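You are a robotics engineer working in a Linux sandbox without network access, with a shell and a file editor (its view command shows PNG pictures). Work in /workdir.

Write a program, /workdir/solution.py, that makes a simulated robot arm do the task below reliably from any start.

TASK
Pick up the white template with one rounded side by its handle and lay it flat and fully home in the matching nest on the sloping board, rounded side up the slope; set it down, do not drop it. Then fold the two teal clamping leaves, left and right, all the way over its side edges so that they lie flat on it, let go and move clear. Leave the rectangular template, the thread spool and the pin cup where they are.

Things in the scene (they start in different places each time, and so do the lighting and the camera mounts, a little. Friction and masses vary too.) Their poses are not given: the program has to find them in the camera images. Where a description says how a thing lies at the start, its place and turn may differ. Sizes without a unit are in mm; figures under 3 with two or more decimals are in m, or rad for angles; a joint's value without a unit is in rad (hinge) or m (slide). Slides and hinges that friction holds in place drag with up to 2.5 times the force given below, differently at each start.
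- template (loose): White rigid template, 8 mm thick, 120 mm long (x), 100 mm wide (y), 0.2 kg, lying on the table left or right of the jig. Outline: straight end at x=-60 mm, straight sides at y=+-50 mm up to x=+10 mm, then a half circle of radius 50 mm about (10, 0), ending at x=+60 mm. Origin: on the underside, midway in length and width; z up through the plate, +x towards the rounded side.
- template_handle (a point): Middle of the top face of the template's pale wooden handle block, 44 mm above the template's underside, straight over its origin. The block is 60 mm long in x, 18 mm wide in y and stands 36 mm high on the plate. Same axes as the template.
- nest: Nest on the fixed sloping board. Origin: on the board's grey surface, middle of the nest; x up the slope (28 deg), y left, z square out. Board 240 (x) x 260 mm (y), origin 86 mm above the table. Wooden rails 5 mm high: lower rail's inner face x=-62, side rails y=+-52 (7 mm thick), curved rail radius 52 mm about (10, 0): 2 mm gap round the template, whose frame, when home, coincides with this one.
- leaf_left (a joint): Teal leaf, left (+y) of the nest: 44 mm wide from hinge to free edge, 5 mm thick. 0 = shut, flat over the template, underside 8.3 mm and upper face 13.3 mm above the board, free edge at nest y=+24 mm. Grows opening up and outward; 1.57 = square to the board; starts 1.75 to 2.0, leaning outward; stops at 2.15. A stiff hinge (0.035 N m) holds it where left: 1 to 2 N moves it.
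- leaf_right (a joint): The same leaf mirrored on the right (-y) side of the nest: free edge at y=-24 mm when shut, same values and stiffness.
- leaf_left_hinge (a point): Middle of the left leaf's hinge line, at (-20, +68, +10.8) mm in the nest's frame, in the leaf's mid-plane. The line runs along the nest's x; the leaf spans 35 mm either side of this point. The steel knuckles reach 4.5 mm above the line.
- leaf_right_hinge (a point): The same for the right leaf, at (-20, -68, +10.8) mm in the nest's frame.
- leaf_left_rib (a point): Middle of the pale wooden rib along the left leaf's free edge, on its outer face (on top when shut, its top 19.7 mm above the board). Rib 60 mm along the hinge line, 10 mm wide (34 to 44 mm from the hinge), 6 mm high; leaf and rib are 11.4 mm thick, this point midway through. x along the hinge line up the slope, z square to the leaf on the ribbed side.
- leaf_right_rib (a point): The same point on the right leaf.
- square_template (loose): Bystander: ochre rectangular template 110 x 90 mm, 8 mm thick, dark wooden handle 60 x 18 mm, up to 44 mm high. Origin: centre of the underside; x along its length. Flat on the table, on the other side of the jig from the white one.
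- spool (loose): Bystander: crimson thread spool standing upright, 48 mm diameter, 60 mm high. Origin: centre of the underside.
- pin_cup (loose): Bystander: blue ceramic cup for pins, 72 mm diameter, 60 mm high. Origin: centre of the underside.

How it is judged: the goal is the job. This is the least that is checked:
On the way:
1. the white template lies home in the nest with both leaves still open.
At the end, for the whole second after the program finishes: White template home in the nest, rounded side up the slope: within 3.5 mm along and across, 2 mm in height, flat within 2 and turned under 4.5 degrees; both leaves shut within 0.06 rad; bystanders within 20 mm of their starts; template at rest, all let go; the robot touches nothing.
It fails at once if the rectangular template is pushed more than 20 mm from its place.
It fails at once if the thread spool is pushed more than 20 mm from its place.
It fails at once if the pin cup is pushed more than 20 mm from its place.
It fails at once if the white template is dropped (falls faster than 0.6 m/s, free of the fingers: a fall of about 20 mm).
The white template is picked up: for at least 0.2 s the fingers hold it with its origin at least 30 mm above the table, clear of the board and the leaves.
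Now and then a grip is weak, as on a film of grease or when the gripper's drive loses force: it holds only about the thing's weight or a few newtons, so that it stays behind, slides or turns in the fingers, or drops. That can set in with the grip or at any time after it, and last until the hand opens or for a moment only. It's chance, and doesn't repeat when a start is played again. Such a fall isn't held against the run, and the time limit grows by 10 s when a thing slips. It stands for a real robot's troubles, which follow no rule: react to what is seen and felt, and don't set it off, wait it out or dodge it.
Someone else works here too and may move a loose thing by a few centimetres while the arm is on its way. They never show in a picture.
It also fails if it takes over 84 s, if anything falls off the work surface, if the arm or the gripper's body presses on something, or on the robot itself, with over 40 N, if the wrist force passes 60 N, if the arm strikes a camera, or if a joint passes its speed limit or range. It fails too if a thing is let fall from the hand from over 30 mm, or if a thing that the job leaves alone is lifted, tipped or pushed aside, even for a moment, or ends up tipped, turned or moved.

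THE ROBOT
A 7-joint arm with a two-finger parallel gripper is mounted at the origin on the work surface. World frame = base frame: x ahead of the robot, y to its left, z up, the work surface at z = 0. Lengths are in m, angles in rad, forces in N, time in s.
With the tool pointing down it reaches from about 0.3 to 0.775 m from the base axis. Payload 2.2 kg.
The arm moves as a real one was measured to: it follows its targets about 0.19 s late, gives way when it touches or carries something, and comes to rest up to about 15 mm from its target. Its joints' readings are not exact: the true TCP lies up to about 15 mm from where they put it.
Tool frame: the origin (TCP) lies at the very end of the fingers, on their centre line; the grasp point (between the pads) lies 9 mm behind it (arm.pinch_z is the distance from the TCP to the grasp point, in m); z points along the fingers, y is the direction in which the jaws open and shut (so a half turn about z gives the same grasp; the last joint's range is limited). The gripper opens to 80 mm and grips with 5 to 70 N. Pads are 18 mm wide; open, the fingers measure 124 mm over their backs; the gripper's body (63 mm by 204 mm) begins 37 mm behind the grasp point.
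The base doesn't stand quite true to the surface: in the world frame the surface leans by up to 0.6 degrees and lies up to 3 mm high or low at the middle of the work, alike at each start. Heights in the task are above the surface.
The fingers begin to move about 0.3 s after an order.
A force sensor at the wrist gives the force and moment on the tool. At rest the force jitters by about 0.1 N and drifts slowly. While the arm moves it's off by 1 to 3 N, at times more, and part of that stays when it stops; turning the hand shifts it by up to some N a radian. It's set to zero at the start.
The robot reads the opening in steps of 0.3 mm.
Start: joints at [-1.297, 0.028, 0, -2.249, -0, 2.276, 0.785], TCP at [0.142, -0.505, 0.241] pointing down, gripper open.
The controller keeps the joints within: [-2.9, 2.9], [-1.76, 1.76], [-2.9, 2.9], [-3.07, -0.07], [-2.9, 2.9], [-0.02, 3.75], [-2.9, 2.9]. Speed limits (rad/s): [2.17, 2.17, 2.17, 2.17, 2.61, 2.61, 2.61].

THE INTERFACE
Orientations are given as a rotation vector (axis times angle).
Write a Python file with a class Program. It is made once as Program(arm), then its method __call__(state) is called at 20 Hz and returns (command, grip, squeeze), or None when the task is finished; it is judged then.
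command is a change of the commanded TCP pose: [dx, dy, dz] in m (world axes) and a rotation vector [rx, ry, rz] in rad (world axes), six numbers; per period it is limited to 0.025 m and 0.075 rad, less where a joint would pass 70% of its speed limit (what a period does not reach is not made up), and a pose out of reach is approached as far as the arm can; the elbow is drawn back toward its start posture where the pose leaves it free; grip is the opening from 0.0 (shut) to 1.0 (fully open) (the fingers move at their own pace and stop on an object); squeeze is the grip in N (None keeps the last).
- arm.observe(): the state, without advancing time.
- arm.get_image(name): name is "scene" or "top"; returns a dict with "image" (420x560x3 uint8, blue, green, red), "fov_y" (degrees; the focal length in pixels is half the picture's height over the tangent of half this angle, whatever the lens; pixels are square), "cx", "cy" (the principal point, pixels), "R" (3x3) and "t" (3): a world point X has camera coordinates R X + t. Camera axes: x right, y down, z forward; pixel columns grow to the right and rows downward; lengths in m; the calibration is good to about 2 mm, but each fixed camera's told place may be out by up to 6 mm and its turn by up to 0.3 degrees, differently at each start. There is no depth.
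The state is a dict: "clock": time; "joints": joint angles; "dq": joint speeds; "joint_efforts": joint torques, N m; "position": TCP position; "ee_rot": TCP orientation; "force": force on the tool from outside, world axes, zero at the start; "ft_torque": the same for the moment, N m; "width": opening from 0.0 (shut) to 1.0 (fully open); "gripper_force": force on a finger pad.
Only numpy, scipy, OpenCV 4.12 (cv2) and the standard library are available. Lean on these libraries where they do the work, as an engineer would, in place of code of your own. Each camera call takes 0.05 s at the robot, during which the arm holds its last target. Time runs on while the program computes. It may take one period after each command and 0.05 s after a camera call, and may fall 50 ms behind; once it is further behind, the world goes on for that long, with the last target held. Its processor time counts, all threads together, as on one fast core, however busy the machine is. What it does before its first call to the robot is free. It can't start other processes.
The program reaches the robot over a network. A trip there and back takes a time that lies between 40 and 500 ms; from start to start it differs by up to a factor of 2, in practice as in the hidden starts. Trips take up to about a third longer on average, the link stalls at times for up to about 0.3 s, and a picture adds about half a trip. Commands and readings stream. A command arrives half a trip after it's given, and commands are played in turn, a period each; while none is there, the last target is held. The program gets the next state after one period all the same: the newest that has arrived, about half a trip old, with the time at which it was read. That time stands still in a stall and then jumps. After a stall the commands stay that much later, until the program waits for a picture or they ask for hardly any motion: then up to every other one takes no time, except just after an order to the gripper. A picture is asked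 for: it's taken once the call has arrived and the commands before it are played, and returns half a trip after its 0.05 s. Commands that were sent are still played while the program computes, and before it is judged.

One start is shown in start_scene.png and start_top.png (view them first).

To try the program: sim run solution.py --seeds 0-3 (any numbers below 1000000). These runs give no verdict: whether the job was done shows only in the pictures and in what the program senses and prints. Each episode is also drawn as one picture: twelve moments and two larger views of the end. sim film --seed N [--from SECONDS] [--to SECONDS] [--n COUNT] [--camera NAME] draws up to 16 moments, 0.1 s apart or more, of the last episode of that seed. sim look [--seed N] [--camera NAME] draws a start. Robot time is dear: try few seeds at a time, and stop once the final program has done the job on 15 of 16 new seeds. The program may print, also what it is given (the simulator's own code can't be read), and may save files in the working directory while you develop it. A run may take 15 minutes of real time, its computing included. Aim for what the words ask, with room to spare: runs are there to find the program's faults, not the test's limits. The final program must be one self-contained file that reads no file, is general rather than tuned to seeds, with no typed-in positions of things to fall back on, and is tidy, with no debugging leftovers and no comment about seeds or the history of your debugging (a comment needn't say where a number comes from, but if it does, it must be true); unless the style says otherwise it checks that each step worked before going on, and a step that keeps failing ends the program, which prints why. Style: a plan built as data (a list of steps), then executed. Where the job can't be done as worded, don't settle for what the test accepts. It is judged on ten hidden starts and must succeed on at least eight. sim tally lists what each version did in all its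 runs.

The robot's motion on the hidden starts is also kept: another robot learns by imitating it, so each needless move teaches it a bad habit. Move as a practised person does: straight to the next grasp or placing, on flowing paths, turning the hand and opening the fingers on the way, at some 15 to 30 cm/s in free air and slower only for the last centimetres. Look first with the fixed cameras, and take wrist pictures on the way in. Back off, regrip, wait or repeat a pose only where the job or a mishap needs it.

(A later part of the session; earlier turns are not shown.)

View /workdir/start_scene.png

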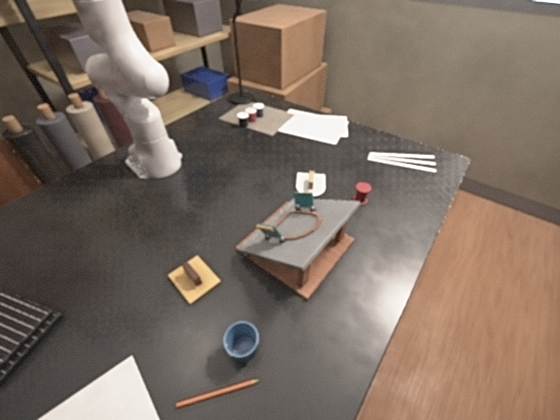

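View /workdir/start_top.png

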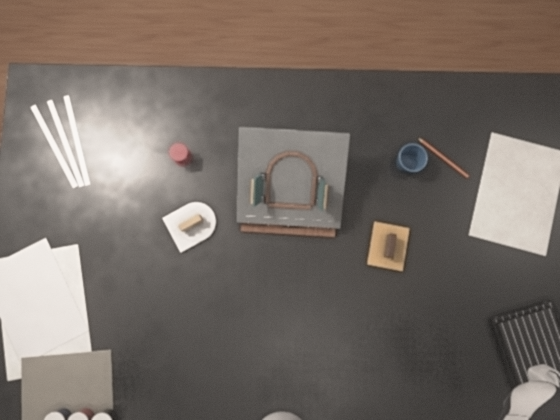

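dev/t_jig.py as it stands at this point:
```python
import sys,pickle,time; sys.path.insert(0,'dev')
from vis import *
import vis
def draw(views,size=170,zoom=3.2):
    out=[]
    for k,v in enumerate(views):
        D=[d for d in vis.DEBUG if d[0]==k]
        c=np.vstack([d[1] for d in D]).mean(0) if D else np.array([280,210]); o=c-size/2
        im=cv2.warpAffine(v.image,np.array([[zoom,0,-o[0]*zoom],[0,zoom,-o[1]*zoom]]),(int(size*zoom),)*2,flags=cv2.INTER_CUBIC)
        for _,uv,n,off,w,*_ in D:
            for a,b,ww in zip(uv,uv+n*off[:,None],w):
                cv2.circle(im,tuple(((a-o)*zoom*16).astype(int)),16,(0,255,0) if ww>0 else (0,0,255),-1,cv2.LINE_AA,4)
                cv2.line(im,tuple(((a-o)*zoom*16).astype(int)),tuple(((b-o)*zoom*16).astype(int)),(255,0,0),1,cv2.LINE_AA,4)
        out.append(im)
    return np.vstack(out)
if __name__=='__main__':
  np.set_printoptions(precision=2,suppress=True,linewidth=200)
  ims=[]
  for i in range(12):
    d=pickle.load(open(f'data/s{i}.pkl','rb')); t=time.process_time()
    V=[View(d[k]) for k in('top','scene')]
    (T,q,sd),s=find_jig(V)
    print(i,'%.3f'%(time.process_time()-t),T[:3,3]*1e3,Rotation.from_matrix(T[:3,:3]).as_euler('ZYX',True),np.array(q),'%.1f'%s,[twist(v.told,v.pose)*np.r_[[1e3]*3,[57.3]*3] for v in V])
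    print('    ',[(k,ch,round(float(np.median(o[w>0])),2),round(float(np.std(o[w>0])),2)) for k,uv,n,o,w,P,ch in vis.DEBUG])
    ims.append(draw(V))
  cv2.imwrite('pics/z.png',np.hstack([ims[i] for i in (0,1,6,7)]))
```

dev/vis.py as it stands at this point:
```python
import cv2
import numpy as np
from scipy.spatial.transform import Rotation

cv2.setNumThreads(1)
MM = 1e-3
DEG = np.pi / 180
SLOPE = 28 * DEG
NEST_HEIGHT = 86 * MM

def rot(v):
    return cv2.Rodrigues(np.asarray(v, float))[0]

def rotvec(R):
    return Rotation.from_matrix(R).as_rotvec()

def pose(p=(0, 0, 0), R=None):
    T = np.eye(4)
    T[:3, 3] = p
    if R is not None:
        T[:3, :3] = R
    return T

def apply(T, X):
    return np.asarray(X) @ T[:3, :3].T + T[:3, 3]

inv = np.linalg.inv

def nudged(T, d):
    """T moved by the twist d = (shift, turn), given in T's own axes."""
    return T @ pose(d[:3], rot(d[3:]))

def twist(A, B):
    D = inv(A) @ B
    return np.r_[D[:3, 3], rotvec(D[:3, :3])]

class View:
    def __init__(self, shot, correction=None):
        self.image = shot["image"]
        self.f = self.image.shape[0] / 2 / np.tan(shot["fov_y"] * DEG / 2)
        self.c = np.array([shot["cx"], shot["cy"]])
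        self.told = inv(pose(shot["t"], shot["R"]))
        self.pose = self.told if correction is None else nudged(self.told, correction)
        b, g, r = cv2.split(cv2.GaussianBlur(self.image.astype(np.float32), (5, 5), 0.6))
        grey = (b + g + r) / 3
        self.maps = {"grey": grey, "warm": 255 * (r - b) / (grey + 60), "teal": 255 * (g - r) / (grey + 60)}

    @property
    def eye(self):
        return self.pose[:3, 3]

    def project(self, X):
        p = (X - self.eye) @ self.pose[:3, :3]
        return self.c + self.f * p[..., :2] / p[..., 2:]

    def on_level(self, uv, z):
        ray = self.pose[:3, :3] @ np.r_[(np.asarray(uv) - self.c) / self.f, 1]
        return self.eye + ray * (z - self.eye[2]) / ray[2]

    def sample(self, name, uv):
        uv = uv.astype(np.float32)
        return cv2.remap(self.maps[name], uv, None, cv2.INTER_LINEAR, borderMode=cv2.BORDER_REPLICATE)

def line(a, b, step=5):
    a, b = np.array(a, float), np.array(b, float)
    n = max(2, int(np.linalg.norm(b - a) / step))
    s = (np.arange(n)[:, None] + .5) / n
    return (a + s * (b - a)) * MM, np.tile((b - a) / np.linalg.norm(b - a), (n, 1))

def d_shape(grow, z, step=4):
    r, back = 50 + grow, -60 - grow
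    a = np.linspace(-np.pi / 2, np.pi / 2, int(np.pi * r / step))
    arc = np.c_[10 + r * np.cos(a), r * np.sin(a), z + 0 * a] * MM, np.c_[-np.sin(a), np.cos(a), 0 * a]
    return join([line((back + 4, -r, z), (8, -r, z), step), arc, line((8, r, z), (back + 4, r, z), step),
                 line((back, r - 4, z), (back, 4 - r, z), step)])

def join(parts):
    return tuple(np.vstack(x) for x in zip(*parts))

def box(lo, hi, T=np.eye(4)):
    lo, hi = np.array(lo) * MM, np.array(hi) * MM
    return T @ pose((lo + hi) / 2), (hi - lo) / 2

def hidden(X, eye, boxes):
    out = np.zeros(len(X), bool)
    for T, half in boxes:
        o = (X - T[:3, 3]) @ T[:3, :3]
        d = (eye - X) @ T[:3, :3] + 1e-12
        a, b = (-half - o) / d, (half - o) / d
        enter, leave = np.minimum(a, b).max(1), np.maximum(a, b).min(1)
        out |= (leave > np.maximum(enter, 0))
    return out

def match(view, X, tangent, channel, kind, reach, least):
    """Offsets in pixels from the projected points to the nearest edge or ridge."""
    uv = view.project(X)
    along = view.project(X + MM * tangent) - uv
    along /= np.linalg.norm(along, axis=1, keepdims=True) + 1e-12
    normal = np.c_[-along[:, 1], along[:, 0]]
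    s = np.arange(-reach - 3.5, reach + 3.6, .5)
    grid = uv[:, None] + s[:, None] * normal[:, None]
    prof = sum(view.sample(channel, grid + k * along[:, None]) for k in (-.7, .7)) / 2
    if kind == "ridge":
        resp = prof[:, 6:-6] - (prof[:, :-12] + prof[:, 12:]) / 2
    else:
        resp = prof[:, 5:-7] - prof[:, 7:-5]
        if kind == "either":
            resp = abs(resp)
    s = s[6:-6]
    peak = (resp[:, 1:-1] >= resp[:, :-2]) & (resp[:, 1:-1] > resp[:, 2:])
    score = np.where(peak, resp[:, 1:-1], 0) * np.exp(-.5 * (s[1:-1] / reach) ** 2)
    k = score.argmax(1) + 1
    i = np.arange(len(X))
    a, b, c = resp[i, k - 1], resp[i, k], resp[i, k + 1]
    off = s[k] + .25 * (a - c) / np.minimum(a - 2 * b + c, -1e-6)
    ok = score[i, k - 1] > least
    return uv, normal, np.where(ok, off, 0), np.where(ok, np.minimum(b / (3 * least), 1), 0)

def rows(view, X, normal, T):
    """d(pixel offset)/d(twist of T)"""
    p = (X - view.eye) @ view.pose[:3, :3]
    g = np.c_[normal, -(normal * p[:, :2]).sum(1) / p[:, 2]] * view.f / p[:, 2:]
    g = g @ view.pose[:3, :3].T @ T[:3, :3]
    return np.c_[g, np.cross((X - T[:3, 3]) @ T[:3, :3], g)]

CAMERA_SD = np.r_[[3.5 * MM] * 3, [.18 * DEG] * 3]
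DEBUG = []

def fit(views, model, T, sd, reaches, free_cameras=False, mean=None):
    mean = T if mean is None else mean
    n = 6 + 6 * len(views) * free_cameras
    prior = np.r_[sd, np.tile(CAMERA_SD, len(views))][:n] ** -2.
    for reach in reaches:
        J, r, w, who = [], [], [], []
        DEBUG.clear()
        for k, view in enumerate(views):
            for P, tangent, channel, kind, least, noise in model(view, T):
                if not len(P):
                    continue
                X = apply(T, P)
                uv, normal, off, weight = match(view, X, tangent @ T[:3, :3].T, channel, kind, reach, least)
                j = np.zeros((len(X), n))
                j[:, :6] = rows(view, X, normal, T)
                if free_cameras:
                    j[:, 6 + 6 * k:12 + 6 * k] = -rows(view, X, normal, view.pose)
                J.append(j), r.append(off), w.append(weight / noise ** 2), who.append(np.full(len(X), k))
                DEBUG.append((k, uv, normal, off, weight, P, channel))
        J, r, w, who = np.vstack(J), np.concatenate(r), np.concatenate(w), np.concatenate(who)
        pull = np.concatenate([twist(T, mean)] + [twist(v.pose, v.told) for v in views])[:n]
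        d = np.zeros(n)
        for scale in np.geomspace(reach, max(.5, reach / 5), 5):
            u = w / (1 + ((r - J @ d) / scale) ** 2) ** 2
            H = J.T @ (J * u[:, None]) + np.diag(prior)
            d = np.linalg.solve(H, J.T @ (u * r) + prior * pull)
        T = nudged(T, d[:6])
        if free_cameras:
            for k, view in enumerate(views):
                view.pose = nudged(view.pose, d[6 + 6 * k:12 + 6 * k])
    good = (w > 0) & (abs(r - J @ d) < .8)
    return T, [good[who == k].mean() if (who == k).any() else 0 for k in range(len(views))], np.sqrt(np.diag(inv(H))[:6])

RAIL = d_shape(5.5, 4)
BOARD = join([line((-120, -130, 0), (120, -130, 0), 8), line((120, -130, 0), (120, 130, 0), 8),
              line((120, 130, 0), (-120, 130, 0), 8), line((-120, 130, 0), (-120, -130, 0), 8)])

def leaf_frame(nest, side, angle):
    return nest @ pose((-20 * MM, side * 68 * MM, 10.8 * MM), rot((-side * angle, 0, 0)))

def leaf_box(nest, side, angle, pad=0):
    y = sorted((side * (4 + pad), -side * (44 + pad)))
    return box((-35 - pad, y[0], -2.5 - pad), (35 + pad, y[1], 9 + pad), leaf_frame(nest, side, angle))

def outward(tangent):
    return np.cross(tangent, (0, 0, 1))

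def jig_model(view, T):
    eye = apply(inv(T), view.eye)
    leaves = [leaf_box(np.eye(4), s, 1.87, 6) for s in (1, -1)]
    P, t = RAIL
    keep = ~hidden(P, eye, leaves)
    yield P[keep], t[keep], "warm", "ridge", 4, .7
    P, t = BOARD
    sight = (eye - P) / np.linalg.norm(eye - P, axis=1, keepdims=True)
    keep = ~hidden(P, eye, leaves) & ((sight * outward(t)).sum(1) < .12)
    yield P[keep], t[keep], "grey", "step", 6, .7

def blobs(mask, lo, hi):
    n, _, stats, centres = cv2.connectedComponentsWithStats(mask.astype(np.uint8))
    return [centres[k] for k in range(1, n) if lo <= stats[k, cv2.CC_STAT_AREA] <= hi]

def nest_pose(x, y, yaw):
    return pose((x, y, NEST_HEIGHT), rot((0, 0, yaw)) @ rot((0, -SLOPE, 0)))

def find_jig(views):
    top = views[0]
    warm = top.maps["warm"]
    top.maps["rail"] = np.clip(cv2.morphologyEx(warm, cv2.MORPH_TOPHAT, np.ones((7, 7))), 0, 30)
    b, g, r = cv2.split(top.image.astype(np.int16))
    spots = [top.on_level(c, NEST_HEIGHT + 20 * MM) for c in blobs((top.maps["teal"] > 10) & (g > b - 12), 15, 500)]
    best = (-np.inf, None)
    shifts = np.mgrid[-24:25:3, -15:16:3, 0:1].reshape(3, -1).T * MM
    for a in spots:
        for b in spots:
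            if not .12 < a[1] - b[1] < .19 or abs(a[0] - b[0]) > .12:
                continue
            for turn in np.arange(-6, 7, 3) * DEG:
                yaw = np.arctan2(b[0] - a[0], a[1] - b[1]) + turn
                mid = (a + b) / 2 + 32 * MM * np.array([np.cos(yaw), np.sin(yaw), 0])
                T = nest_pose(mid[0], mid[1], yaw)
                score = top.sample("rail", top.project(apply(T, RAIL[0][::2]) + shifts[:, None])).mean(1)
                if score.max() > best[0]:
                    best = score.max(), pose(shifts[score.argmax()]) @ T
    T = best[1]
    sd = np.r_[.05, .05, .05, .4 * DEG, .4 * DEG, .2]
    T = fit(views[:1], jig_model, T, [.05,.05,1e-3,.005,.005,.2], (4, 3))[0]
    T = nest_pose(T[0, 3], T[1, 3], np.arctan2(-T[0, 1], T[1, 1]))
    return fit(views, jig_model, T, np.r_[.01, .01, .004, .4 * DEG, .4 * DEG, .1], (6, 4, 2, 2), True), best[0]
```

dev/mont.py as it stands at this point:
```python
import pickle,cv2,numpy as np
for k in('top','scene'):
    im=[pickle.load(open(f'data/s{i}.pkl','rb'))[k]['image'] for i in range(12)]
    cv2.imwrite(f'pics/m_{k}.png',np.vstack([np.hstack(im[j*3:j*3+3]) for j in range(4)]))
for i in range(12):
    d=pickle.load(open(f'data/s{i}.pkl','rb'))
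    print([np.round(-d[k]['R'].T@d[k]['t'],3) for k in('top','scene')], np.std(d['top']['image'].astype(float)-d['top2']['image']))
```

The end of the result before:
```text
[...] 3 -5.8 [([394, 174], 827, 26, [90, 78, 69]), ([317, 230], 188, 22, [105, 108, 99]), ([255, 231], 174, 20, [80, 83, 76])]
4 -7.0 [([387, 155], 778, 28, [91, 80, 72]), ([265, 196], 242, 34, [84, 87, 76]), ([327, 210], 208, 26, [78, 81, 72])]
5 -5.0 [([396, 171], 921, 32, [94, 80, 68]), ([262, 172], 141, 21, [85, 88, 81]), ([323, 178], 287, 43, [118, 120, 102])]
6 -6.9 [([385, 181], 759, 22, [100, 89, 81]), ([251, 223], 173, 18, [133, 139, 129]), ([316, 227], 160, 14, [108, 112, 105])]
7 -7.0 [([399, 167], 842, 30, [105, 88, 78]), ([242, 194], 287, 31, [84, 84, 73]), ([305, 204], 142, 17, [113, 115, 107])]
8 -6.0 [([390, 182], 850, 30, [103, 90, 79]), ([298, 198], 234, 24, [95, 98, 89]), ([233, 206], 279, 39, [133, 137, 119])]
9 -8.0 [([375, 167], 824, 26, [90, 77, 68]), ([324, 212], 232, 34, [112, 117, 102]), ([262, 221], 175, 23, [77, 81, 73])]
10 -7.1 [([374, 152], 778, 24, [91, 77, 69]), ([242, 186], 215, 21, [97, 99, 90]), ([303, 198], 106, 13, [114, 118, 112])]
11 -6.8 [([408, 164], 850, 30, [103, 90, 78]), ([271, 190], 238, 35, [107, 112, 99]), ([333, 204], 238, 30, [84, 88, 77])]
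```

```bash
cd /workdir; python3 - <<'E'
s=open('dev/vis.py').read()
s=s[:s.index('def find_jig')]+'''
CELL = 3 * MM
AREA = np.mgrid[.25:.9:CELL, -.55:.55:CELL].transpose(1, 2, 0)

def plan_view(view, channel, z):
    return view.sample(channel, view.project(np.dstack([AREA, np.full(AREA.shape[:2], z)])))

def find_jig(views):
    warm = plan_view(views[0], "warm", NEST_HEIGHT + 4 * MM)
    warm = np.clip(warm - np.median(warm), 0, 30)
    best = (-np.inf, None)
    for yaw in np.arange(-40, 41, 5) * DEG:
        ring = np.zeros((55, 55), np.float32)
        cells = (RAIL[0] @ rot((0, 0, yaw)).T)[:, 1::-1] / CELL + 27
        cv2.polylines(ring, [cells.round().astype(np.int32)], True, 1., 2)
        _, score, _, (j, i) = cv2.minMaxLoc(cv2.matchTemplate(warm, cv2.GaussianBlur(ring, (0, 0), 1), cv2.TM_CCOEFF_NORMED))
        if score > best[0]:
            best = score, nest_pose(*AREA[i + 27, j + 27], yaw)
    T = fit(views[:1], jig_model, best[1], [.05,.05,.02,.005,.005,.2], (6, 4, 3))[0]
    T = nest_pose(*views[0].on_level(views[0].project(T[:3, 3]), NEST_HEIGHT)[:2], np.arctan2(-T[0, 1], T[1, 1]))
    return fit(views, jig_model, T, np.r_[.006, .01, .003, .4 * DEG, .4 * DEG, .1], (6, 4, 2, 2), True), best[0]
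'''
open('dev/vis.py','w').write(s)
E
sed -i "s/'%.1f'%s/'%.2f'%s/" dev/t_jig.py; python3 dev/t_jig.py
```

View /workdir/pics/z.png

```text
0 0.061 [634.93  -0.48  87.11] [-14.18 -27.68   0.68] [0.95 0.88] 0.87 [array([ 1.28,  0.76, -0.63, -0.03,  0.08,  0.01]), array([ 2.31,  1.4 ,  1.58, -0.12,  0.09,  0.03])]
     [(0, 'warm', 0.2, 0.3), (0, 'grey', -0.06, 0.12), (1, 'warm', 0.03, 0.31), (1, 'grey', 0.12, 0.71)]
1 0.082 [560.06  90.36  84.14] [ 12.58 -27.7    0.82] [0.89 0.81] 0.88 [array([ 2.9 , -1.28, -0.45,  0.08,  0.16, -0.01]), array([-0.51, -4.5 ,  1.79,  0.06,  0.04,  0.02])]
     [(0, 'warm', 0.28, 0.45), (0, 'grey', -0.07, 0.13), (1, 'warm', 0.08, 0.42), (1, 'grey', 0.48, 0.39)]
2 0.054 [545.6  -64.29  87.48] [-11.83 -27.88   0.72] [0.87 0.78] 0.85 [array([ 1.27, -0.15,  0.58, -0.05,  0.09,  0.  ]), array([ 1.41,  0.27,  1.53, -0.1 ,  0.09,  0.03])]
     [(0, 'warm', 0.13, 0.56), (0, 'grey', -0.05, 0.2), (1, 'warm', -0.11, 0.4), (1, 'grey', 0.48, 0.46)]
3 0.053 [522.69   0.21  87.26] [  2.28 -27.51   0.52] [0.97 0.85] 0.82 [array([ 1.02, -1.28,  0.09,  0.03,  0.06,  0.01]), array([-0.74, -0.99,  1.98, -0.08,  0.05, -0.05])]
     [(0, 'warm', 0.14, 0.35), (0, 'grey', -0.05, 0.19), (1, 'warm', 0.06, 0.5), (1, 'grey', 0.41, 0.34)]
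4 0.073 [606.84 -33.84  84.93] [-12.38 -27.63   0.61] [0.9  0.79] 0.90 [array([ 0.32, -0.86, -4.19,  0.03,  0.  ,  0.  ]), array([-0.94,  0.46,  2.7 , -0.14, -0.01,  0.03])]
     [(0, 'warm', 0.2, 0.52), (0, 'grey', -0.09, 0.12), (1, 'warm', 0.07, 0.34), (1, 'grey', 0.83, 0.57)]
5 0.074 [664.5  -40.51  85.71] [ -6.53 -27.79   0.49] [0.95 0.78] 0.92 [array([ 1.6 , -0.95, -2.39,  0.04,  0.11,  0.01]), array([-0.48, -1.31,  2.9 , -0.02,  0.  ,  0.  ])]
     [(0, 'warm', 0.09, 0.35), (0, 'grey', -0.07, 0.14), (1, 'warm', 0.03, 0.33), (1, 'grey', 0.66, 0.46)]
6 0.074 [562.69 -21.93  87.75] [ -3.38 -27.35   0.3 ] [0.97 0.8 ] 0.87 [array([ 0.93, -1.76, -1.6 ,  0.11,  0.03, -0.02]), array([-1.81, -0.37,  3.44, -0.13,  0.01,  0.02])]
     [(0, 'warm', 0.16, 0.25), (0, 'grey', -0.09, 0.14), (1, 'warm', 0.12, 0.68), (1, 'grey', 0.43, 0.36)]
7 0.074 [609.06  24.78  84.31] [ -7.72 -27.57   0.49] [0.93 0.84] 0.88 [array([ 0.35, -0.82, -3.07, -0.01,  0.01,  0.03]), array([-1.1 , -0.47,  1.54, -0.11,  0.02, -0.06])]
     [(0, 'warm', 0.42, 0.44), (0, 'grey', -0.09, 0.2), (1, 'warm', 0.03, 0.39), (1, 'grey', 0.5, 0.46)]
8 0.075 [609.79  22.33  86.84] [  7.97 -27.66   0.34] [0.91 0.83] 0.92 [array([ 1.76, -1.71,  0.9 ,  0.11,  0.06,  0.01]), array([-1.55, -3.33,  1.95,  0.03, -0.04,  0.  ])]
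     [(0, 'warm', 0.21, 0.44), (0, 'grey', -0.05, 0.14), (1, 'warm', 0.11, 0.43), (1, 'grey', 0.2, 0.68)]
9 0.071 [577.84 -30.59  85.66] [  7.66 -27.98   0.5 ] [0.9  0.61] 0.85 [array([ 0.78,  1.33,  0.13, -0.09,  0.08,  0.01]), array([ 3.2 ,  1.07, -0.04, -0.07,  0.13, -0.  ])]
     [(0, 'warm', 0.11, 0.53), (0, 'grey', -0.03, 0.17), (1, 'warm', -0.04, 0.39), (1, 'grey', 1.95, 0.48)]
10 0.064 [611.34   0.01  86.26] [-10.47 -27.76   0.66] [0.93 0.79] 0.87 [array([-0.18, -0.86, -1.94,  0.09, -0.  , -0.02]), array([-1.72,  0.06,  1.59, -0.09, -0.05,  0.1 ])]
     [(0, 'warm', 0.21, 0.37), (0, 'grey', -0.08, 0.11), (1, 'warm', 0.03, 0.39), (1, 'grey', 0.36, 0.42)]
11 0.085 [619.49 -49.43  86.88] [-13.36 -27.45   0.13] [0.9  0.84] 0.90 [array([ 2.06, -1.47, -0.8 ,  0.08,  0.1 , -0.01]), array([-0.65, -2.79,  3.12, -0.03,  0.02,  0.  ])]
     [(0, 'warm', 0.24, 0.44), (0, 'grey', -0.06, 0.11), (1, 'warm', -0.01, 0.38), (1, 'grey', 0.41, 0.51)]
```

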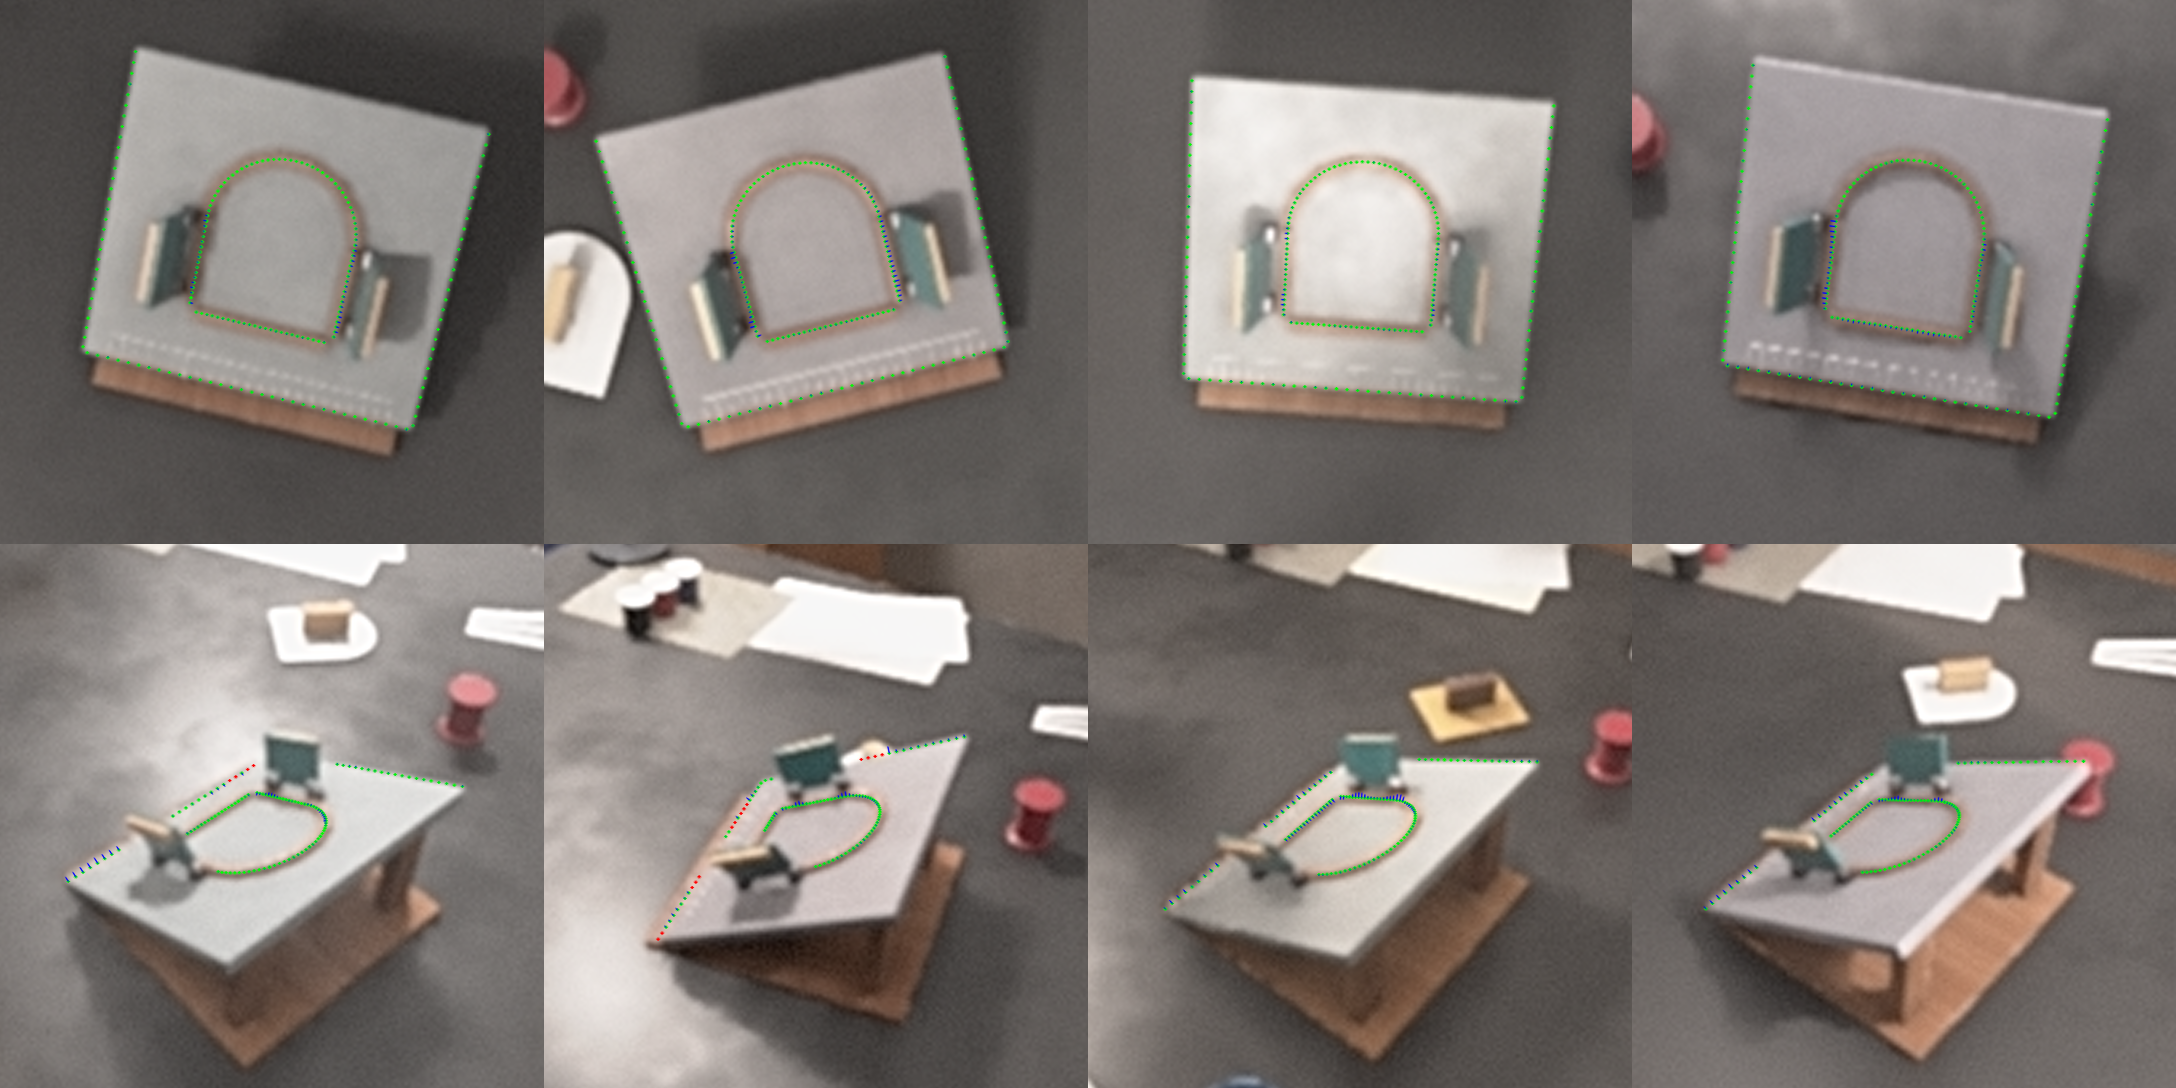

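```bash
cd /workdir; python3 - <<'E'
s=open('dev/vis.py').read()
s=s.replace('''    keep = ~hidden(P, eye, leaves)
''','''    keep = ~hidden(P, eye, leaves) & ((P[:, 0] > 22 * MM) | (abs(P[:, 1]) < 45 * MM))
''').replace('''& ((sight * outward(t)).sum(1) < .12)''','''& (((sight * outward(t))[:, 0] < .12) & ((P[:, 0] > -.119) | (sight[:, 2] > .8)))''')
s+='''
PLATE = d_shape(0, 8)

def box_outline(lo, hi, eye, step=5):
    """Silhouette of an upright box, running so that the box lies to the left."""
    lo, hi = np.array(lo, float), np.array(hi, float)
    corners = np.array([[x, y, z] for x in (lo[0], hi[0]) for y in (lo[1], hi[1]) for z in (lo[2], hi[2])])
    rays = corners - eye / MM
    w = rays.mean(0) / np.linalg.norm(rays.mean(0))
    u = np.cross(w, (.3, .9, .1)); u /= np.linalg.norm(u)
    flat = np.c_[rays @ u, rays @ np.cross(w, u)] / (rays @ w)[:, None]
    ring = corners[cv2.convexHull((1e3 * flat).astype(np.float32), clockwise=True, returnPoints=False)[:, 0]]
    return join([line(a, b, step) for a, b in zip(ring, np.roll(ring, -1, 0))])

def template_model(blockers=lambda T: []):
    def model(view, T):
        eye = apply(inv(T), view.eye)
        boxes = blockers(T)
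        P, t = PLATE
        facing = ((eye - P) * outward(t)).sum(1) > 0
        P = P - np.outer(facing, (0, 0, 8 * MM))
        keep = ~hidden(apply(T, P), view.eye, boxes + [box((-33, -12, 8), (33, 12, 47), T)])
        yield P[keep & ~facing], t[keep & ~facing], "grey", "step", 5, .5
        yield P[keep & facing], t[keep & facing], "grey", "step", 5, 1.
        P, t = box_outline((-30, -9, 8), (30, 9, 44), eye)
        keep = ~hidden(apply(T, P), view.eye, boxes)
        yield P[keep], t[keep], "warm", "step", 5, 1.
    return model

def template_score(view, Ts):
    def level(channel, P):
        return view.sample(channel, view.project(np.einsum("nij,kj->nki", Ts[:, :3, :3], P) + Ts[:, None, :3, 3]))
    P, t = PLATE[0][::3], outward(PLATE[1][::3])
    rim = np.clip(level("grey", P - 6 * MM * t) - level("grey", P + 8 * MM * t), -30, 30).mean(1) / 30
    tint = level("warm", P - 8 * MM * t)
    handle = level("warm", line((-28, 0, 40), (28, 0, 40), 7)[0]) - np.median(tint, axis=1, keepdims=True)
    return rim + np.clip(handle, 0, 25).mean(1) / 25 - np.clip(tint - 30, 0, 30).mean(1) / 20

def find_template(views):
    top = views[0]
    lumps = cv2.morphologyEx(top.maps["warm"], cv2.MORPH_TOPHAT, np.ones((19, 19)))
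    turns = np.array([pose(R=rot((0, 0, a))) for a in np.arange(0, 360, 6) * DEG])
    found = []
    for c in blobs(lumps > 20, 60, 450):
        p = top.on_level(c, 32 * MM)
        if not .25 < np.hypot(*p[:2]) < .85: continue
        Ts = pose((p[0], p[1], 0)) @ turns
        s = template_score(top, Ts)
        found.append((s.max(), Ts[s.argmax()]))
    found.sort(key=lambda f: -f[0])
    return found
'''
open('dev/vis.py','w').write(s)
E
cat > dev/t_tpl.py <<'E'
from t_jig import *
np.set_printoptions(precision=2,suppress=True,linewidth=200)
ims=[]
for i in range(12):
    d=pickle.load(open(f'data/s{i}.pkl','rb'))
    V=[View(d[k]) for k in('top','scene')]
    (N,q,sd),s=find_jig(V); t=time.process_time()
    F=find_template(V)
    jig=[box((-122,-132,-14),(122,132,2),N)]+[leaf_box(N,s,1.87,6) for s in(1,-1)]
    T,q2,sd=fit(V,template_model(lambda T:jig),F[0][1],[.02,.02,.003,.007,.007,.2],(5,3,2))
    g=np.mgrid[-31.5:32:9,-102:103:12,70:71].reshape(3,-1).T*MM
    L=apply(inv(N)@T,g); dist=np.linalg.norm(np.maximum(abs(L-[0,0,-.006])-[.12,.13,.006],0),axis=1).min()
    print(i,'%.3f'%(time.process_time()-t),Rotation.from_matrix(N[:3,:3]).as_euler('ZYX',True),np.array(q),'|',T[:3,3]*1e3,Rotation.from_matrix(T[:3,:3]).as_euler('ZYX',True),np.array(q2),np.array([f[0] for f in F[:2]]),len(F),'clear %.0f'%(dist*1e3),apply(inv(N),T[:3,3])*1e3)
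    print('    ',[(k,ch,round(float(np.median(o[w>0])),2),round(float(np.std(o[w>0])),2)) for k,uv,n,o,w,P,ch in vis.DEBUG if (w>0).any()])
    ims.append(draw(V,70,5))
cv2.imwrite('pics/z.png',np.vstack([np.hstack(ims[:6]),np.hstack(ims[6:])]))
E
python3 dev/t_tpl.py
```

View /workdir/pics/z.png

```text
0 0.022 [-14.17 -27.58   0.63] [1.   0.98] | [488.69 389.58  10.29] [39.25  0.04  0.2 ] [0.75 0.72] [2.   1.03] 3 clear 149 [-244.69  341.42   38.53]
     [(0, 'grey', -0.04, 0.12), (0, 'grey', -0.14, 0.1), (0, 'warm', -1.12, 0.37), (1, 'grey', 0.34, 0.14), (1, 'grey', 0.33, 0.28), (1, 'warm', -0.2, 1.09)]
1 0.017 [ 12.63 -27.79   0.57] [1.   0.93] | [522.83 295.25   5.31] [-15.26  -0.06   0.03] [0.81 0.25] [2.   0.63] 2 clear 0 [-28.47 205.46 -75.43]
     [(0, 'grey', 0.13, 0.16), (0, 'grey', 0.07, 0.16), (0, 'warm', -0.61, 0.71), (1, 'grey', 0.09, 0.0), (1, 'warm', 1.12, 0.99)]
2 0.028 [-11.91 -27.96   0.47] [0.99 0.89] | [530.5  314.69   6.96] [-44.52   0.07  -0.13] [0.83 0.67] [2.   1.21] 4 clear 140 [-117.83  364.49  -30.17]
     [(0, 'grey', 0.03, 0.11), (0, 'grey', -0.09, 0.16), (0, 'warm', -0.83, 0.44), (1, 'grey', -0.06, 0.15), (1, 'grey', 0.15, 0.43), (1, 'warm', 0.14, 1.18)]
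3 0.024 [  2.35 -27.96   0.19] [1.   0.95] | [526.85 285.1    5.37] [-29.46   0.18  -0.02] [0.85 0.73] [2.   1.21] 4 clear 47 [-21.94 280.06 -80.11]
     [(0, 'grey', 0.08, 0.15), (0, 'grey', 0.2, 0.1), (0, 'warm', -0.73, 0.42), (1, 'grey', 0.04, 0.1), (1, 'grey', 0.39, 0.13), (1, 'warm', -0.54, 1.36)]
4 0.020 [-12.34 -27.8    0.61] [1.   0.92] | [524.71 311.15   5.92] [-23.4    0.26  -0.19] [0.88 0.65] [2.   0.97] 2 clear 102 [-172.76  319.33   -1.4 ]
     [(0, 'grey', 0.13, 0.16), (0, 'grey', 0.28, 0.17), (0, 'warm', -0.47, 0.82), (1, 'grey', -0.22, 0.31), (1, 'grey', 0.4, 0.59), (1, 'warm', -0.57, 1.07)]
5 0.023 [ -6.41 -27.79   0.31] [1.   0.93] | [ 497.39 -348.21    1.68] [-37.8    0.05  -0.08] [0.86 0.83] [2.   0.89] 5 clear 102 [-153.73 -327.69  -10.27]
     [(0, 'grey', -0.1, 0.18), (0, 'grey', 0.31, 0.17), (0, 'warm', -0.56, 0.58), (1, 'grey', 0.17, 0.25), (1, 'grey', 0.28, 0.29), (1, 'warm', -0.74, 0.6)]
6 0.022 [ -3.32 -27.77   0.31] [1.   0.96] | [ 546.37 -351.36    6.46] [-12.44  -0.15  -0.13] [0.82 0.81] [2.] 1 clear 96 [ -34.15 -331.93  -71.01]
     [(0, 'grey', 0.06, 0.11), (0, 'grey', -0.06, 0.26), (0, 'warm', -0.83, 0.35), (1, 'grey', -0.01, 0.15), (1, 'grey', -0.6, 0.33), (1, 'warm', -0.43, 0.38)]
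7 0.029 [ -7.79 -27.76   0.35] [0.99 1.  ] | [514.98 359.28   4.09] [39.44 -0.01  0.17] [0.88 0.69] [2.   1.17] 7 clear 98 [-157.79  315.43   -7.72]
     [(0, 'grey', 0.04, 0.15), (0, 'grey', 0.3, 0.21), (0, 'warm', -0.56, 0.65), (1, 'grey', 0.16, 0.2), (1, 'grey', 0.48, 0.24), (1, 'warm', -0.18, 0.86)]
8 0.025 [  8.14 -27.92   0.27] [1.   0.93] | [ 494.74 -330.07    6.7 ] [-19.32  -0.33  -0.15] [0.83 0.73] [2.   1.14] 3 clear 116 [-181.64 -333.84    7.71]
     [(0, 'grey', 0.41, 0.34), (0, 'grey', -0.24, 0.48), (0, 'warm', -0.75, 0.32), (1, 'grey', -0.06, 0.4), (1, 'grey', -0.15, 0.44), (1, 'warm', -0.05, 1.3)]
9 0.024 [  7.73 -27.87   0.13] [0.99 0.78] | [ 540.59 -279.13    1.34] [54.64 -0.08 -0.12] [0.88 0.75] [2.   0.71] 3 clear 51 [ -99.86 -244.25  -40.34]
     [(0, 'grey', 0.1, 0.14), (0, 'grey', 0.11, 0.07), (0, 'warm', -0.36, 0.66), (1, 'grey', -0.0, 0.22), (1, 'grey', -0.04, 0.27), (1, 'warm', -1.16, 0.71)]
10 0.028 [-10.42 -27.81   0.45] [1.   0.97] | [469.8  308.71   5.44] [36.16  0.11  0.  ] [0.84 0.57] [2.   1.01] 3 clear 78 [-208.96  276.39   17.66]
     [(0, 'grey', 0.07, 0.1), (0, 'grey', 0.13, 0.1), (0, 'warm', -0.79, 0.4), (1, 'grey', -0.2, 0.24), (1, 'grey', 0.01, 0.57), (1, 'warm', 0.17, 1.06)]
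11 0.023 [-13.49 -27.58   0.29] [1.   0.98] | [ 470.83 -323.92    6.01] [-32.46  -0.14  -0.03] [0.88 0.43] [2.   0.77] 3 clear 70 [-108.54 -301.46  -32.84]
     [(0, 'grey', 0.23, 0.2), (0, 'grey', -0.03, 0.21), (0, 'warm', -0.76, 0.54), (1, 'grey', -0.98, 0.5), (1, 'grey', -0.09, 0.84), (1, 'warm', -0.43, 0.93)]
```

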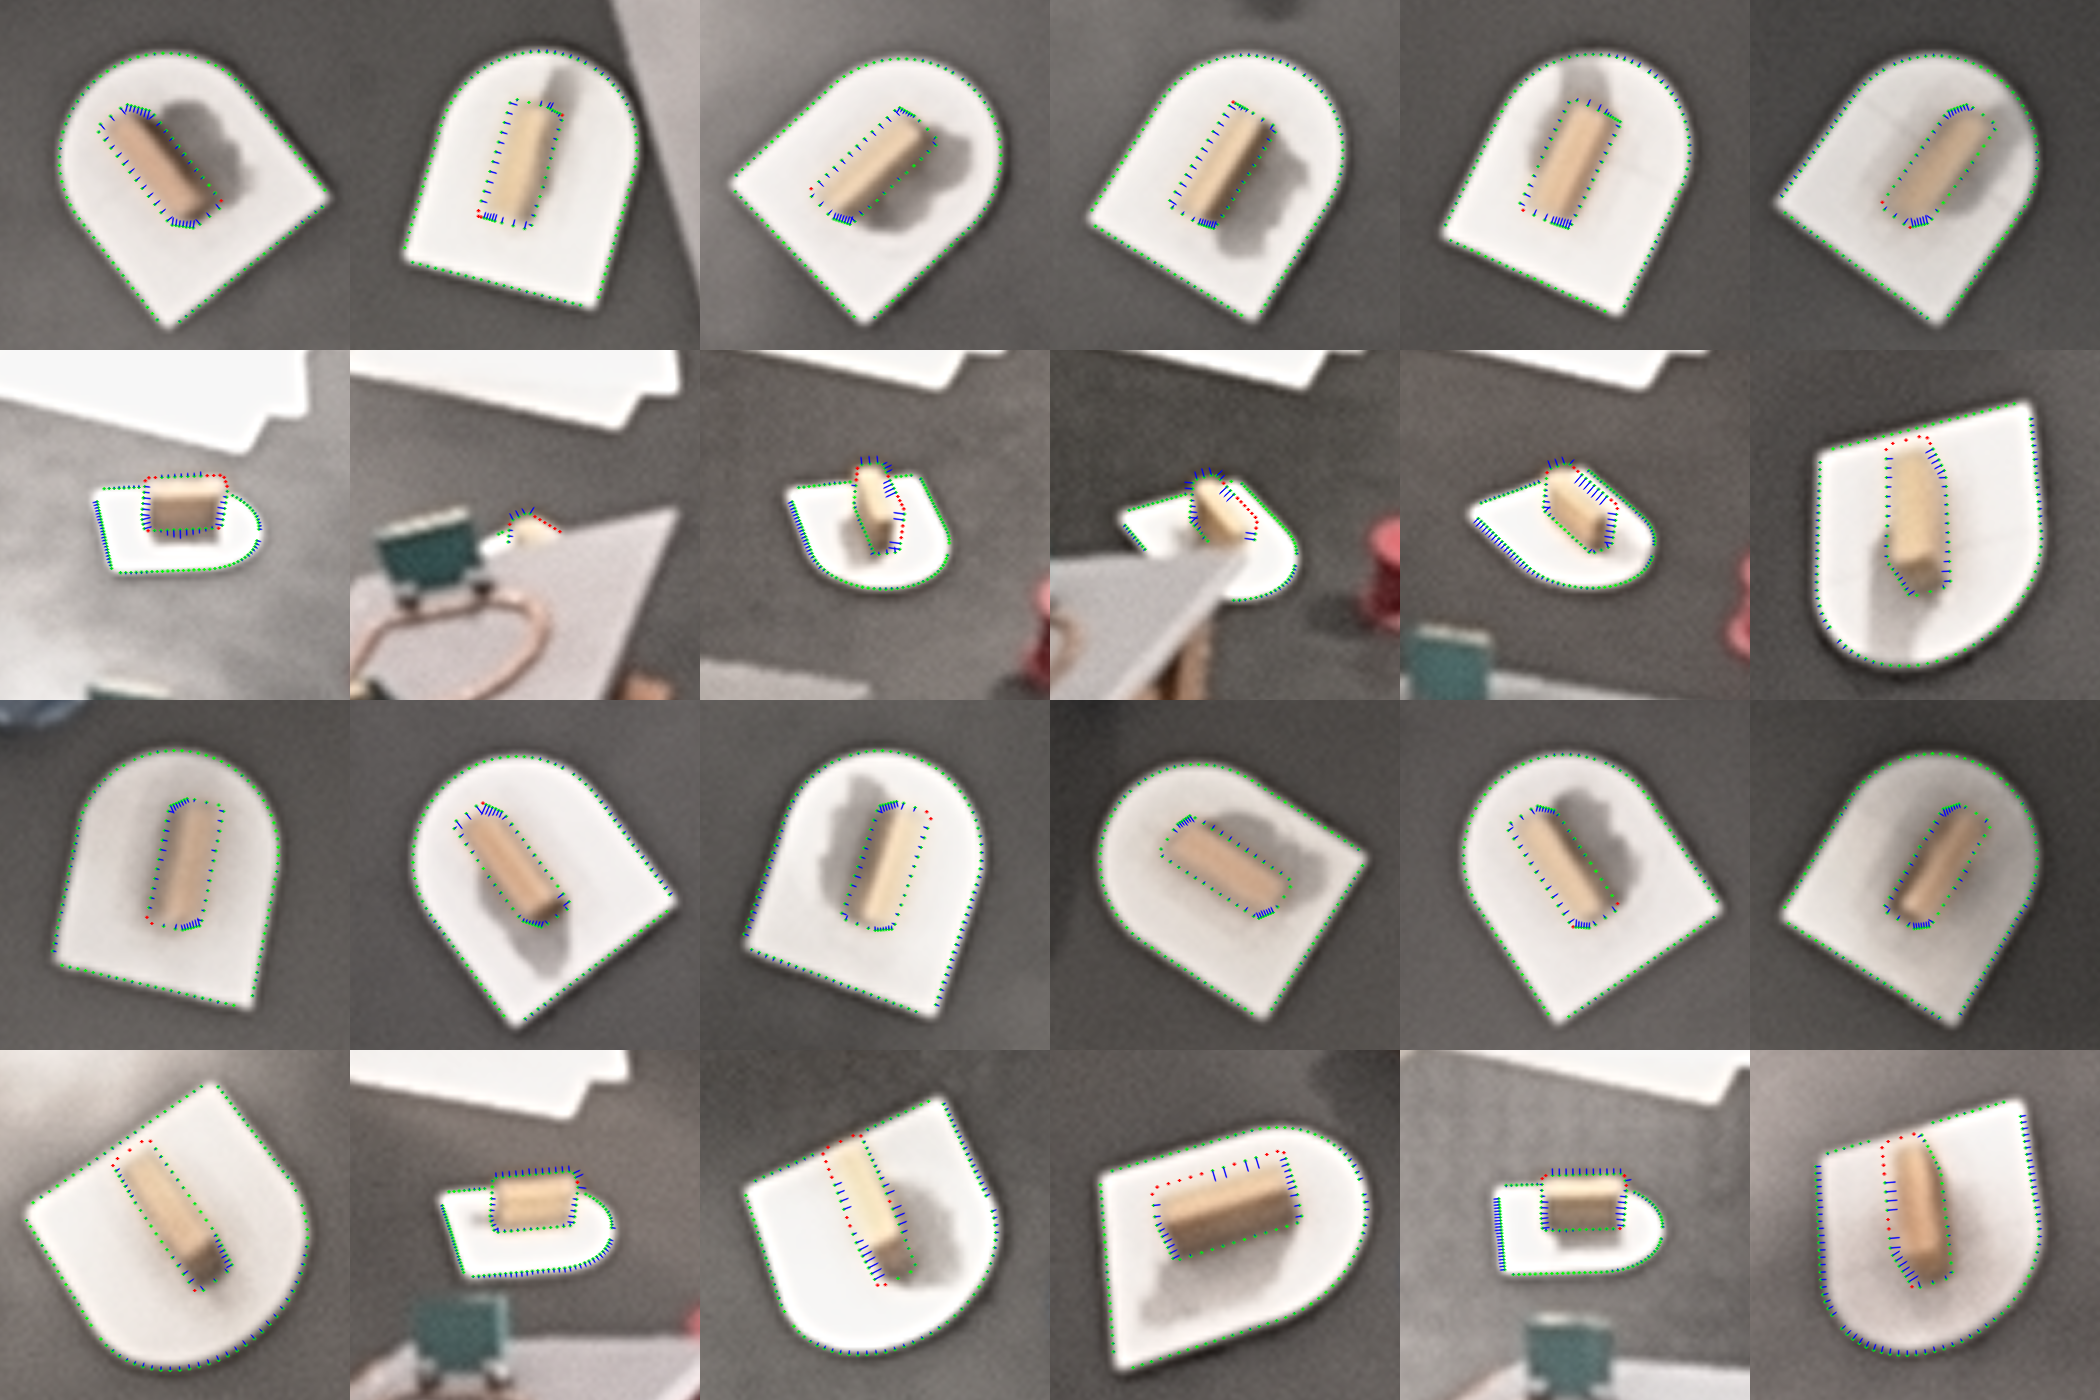

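```bash
cd /workdir; cat > dev/probe_body.py <<'E'

import pickle
class Program:
    def __init__(s, arm):
        s.arm=arm; s.log=[]; s.shots=[]; s.gen=s.main(); s.grip=1.; s.sq=40.; s.tag=''
    def __call__(s, st):
        s.st=st; s.T=pose(st['position'],rot(st['ee_rot']))
        try: tgt=next(s.gen)
        except StopIteration:
            pickle.dump((s.log,s.shots,s.N,s.P),open('/workdir/data/probe_%d.pkl'%int(s.N[0,3]*1e3),'wb')); return None
        d=np.r_[tgt[:3,3]-s.cmd[:3,3],rotvec(tgt[:3,:3]@s.cmd[:3,:3].T)]; s.cmd=tgt
        s.log.append((s.tag,st,tgt))
        return d,s.grip,s.sq
    def go(s,T,dur,stop=None):
        A=s.cmd; r=rotvec(T[:3,:3]@A[:3,:3].T); n=int(dur*20)
        for i in range(1,n+1):
            u=i/n
            if stop is None: u=u*u*(3-2*u)
            elif stop(): return
            yield pose(A[:3,3]+u*(T[:3,3]-A[:3,3]),rot(r*u)@A[:3,:3])
    def wait(s,t):
        for i in range(int(t*20)): yield s.cmd
    def snap(s,tag):
        d={k:s.arm.get_image(k) for k in('top','scene')}; d['state']=s.arm.observe(); d['tag']=tag; s.shots.append(d); s.tag=tag
        print(tag,d['state']['clock'],(d['state']['position']-s.cmd[:3,3]).round(4),d['state']['force'].round(1),d['state']['width'])
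        return d
    def main(s):
        s.cmd=s.T
        d=s.snap('start'); V=[View(d[k]) for k in('top','scene')]
        (N,q,sd),_=find_jig(V); F=find_template(V)
        P=fit(V[:1],template_model(),F[0][1],[.02,.02,.0003,.001,.001,.2],(5,3,2))[0]
        s.N,s.P=N,P
        G=lambda z,x=0,y=0: pose((x*MM,y*MM,z*MM),rot((np.pi,0,0)))
        yield from s.go(P@G(140),3.5); yield from s.wait(1); s.snap('h140')
        yield from s.go(P@G(75),1); yield from s.wait(.7); s.snap('h75')
        e=s.cmd[:3,3]-s.T[:3,3]
        yield from s.go(pose(e)@P@G(26),1); yield from s.wait(.7); s.snap('h26')
        s.grip=0; yield from s.wait(1.5); s.snap('closed')
        H=inv(P)@s.T; H[1,3]=0; H[:3,:3]=G(0)[:3,:3]
        yield from s.go(P@G(190),1.2)
        yield from s.go(N@pose((0,0,.09))@H,2)
        yield from s.go(N@pose((0,0,.035))@H,1); yield from s.wait(1); s.snap('n35')
        for k in range(3):
            e=(N@pose((0,0,.035))@H)[:3,3]-s.T[:3,3]
            yield from s.go(pose(e)@s.cmd,.3); yield from s.wait(.7); print(e)
        s.snap('n35b')
        for ax in range(2):
            s.tag='ramp%d'%ax
            for sg in(1,-1):
                yield from s.go(pose(N[:3,ax]*.008*sg)@s.cmd,1.5,lambda:False); yield from s.wait(.4)
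        f0=s.st['force']; s.tag='down'
        yield from s.go(pose(-N[:3,2]*.07)@s.cmd,5,lambda:(s.st['force']-f0)@N[:3,2]>8); yield from s.wait(.6); s.snap('contact')
        s.grip=.6; yield from s.wait(1); s.snap('open')
        yield from s.go(pose(N[:3,2]*.06)@s.cmd,1); s.grip=0; yield from s.wait(1.2); s.snap('up')
E
cat dev/vis.py dev/probe_body.py > dev/probe.py; sim run dev/probe.py --seeds 4-5; ls pics data
```

```text
seed 4: ran (37.68 s, 0.05 s of it while the program computed)
  peaks (forces smoothed over 0.04 s; joint_speed as a share of its limit): {'wrist_N': 11.34, 'joint_speed': 0.38}
  printed:
    start 0.275 [-0. -0.  0.] [ 0.1 -0.1 -0.1] 0.9994285714285716
    h140 5.3167 [ 0.0021 -0.001  -0.0056] [ 0.7 -0.1  0.3] 0.9994285714285716
    h75 7.3333 [-0.0016 -0.0043 -0.0008] [ 1.1 -0.3  0.3] 0.9994285714285716
    h26 9.3583 [-0.0028 -0.0049  0.0027] [ 0.9 -0.5  0.3] 0.9994285714285716
    closed 11.1833 [-0.0025 -0.0047  0.0025] [ 0.  -1.   1.3] 0.22
    n35 16.75 [-0.0045 -0.0004 -0.0039] [ 0.3 -0.3 -2.4] 0.22
    [0.00506189 0.0008775  0.00417497]
    [-2.39213214e-04  1.12834362e-04 -1.51815495e-05]
    [-0.00105392 -0.00073219 -0.00029421]
    n35b 20.0667 [-0.0023 -0.0003 -0.0038] [ 0.6 -0.1 -2.5] 0.22
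    contact 32.3 [-0.0103  0.002   0.0074] [-8.2  1.2  6.8] 0.22
    open 33.625 [-0.0038  0.0002  0.0018] [ 0.5 -0.2 -0.1] 0.6002857142857143
    up 36.3417 [ 0.0076 -0.0012 -0.003 ] [ 0.5 -0.2  0. ] 0.006285714285714286
seed 5: ran (37.54 s, 0.05 s of it while the program computed)
  peaks (forces smoothed over 0.04 s; joint_speed as a share of its limit): {'wrist_N': 9.31, 'joint_speed': 0.22}
  printed:
    start 0.475 [-0. -0.  0.] [ 0.1 -0.1  0.1] 0.9994285714285716
    h140 5.4083 [-0.0037  0.0022  0.0018] [ 0.3 -0.1  0.3] 0.9994285714285716
    h75 7.4583 [-0.004   0.0025  0.0024] [-0.1 -0.5 -0.2] 0.9994285714285716
    h26 9.5083 [-0.0038  0.0028  0.0032] [-0.2 -0.4  0.2] 0.9994285714285716
    closed 11.35 [-0.004   0.0022  0.0033] [-0.1 -0.4  0.5] 0.22
    n35 16.9917 [-0.0054 -0.0002 -0.0023] [-0.7 -0.6 -1.9] 0.22
    [0.00559979 0.00066414 0.00239673]
    [-0.0001967  -0.00047449 -0.00048878]
    [-2.27019724e-04 -2.04789103e-05 -8.04856098e-05]
    n35b 20.325 [-0.0048 -0.0001 -0.0018] [-0.4 -0.5 -2.2] 0.22
    contact 32.3167 [-0.0105  0.      0.0104] [-7.8 -0.8  5.5] 0.22
    open 33.6667 [-0.0041 -0.0002  0.002 ] [-0.4 -0.7 -0.4] 0.6002857142857143
    up 36.2083 [ 0.0077 -0.0019 -0.0028] [-0.8 -0.5 -0.5] 0.006285714285714286
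seed 4 drawn, picture: /workdir/pics/film_16_4.png
seed 5 drawn, picture: /workdir/pics/film_16_5.png
2 run
data:
probe_606.pkl
probe_663.pkl
s0.pkl
s1.pkl
s10.pkl
s11.pkl
s2.pkl
s3.pkl
s4.pkl
s5.pkl
s6.pkl
s7.pkl
s8.pkl
s9.pkl

pics:
film_16_4.png
film_16_5.png
look_1.png
m_scene.png
m_top.png
z.png
```

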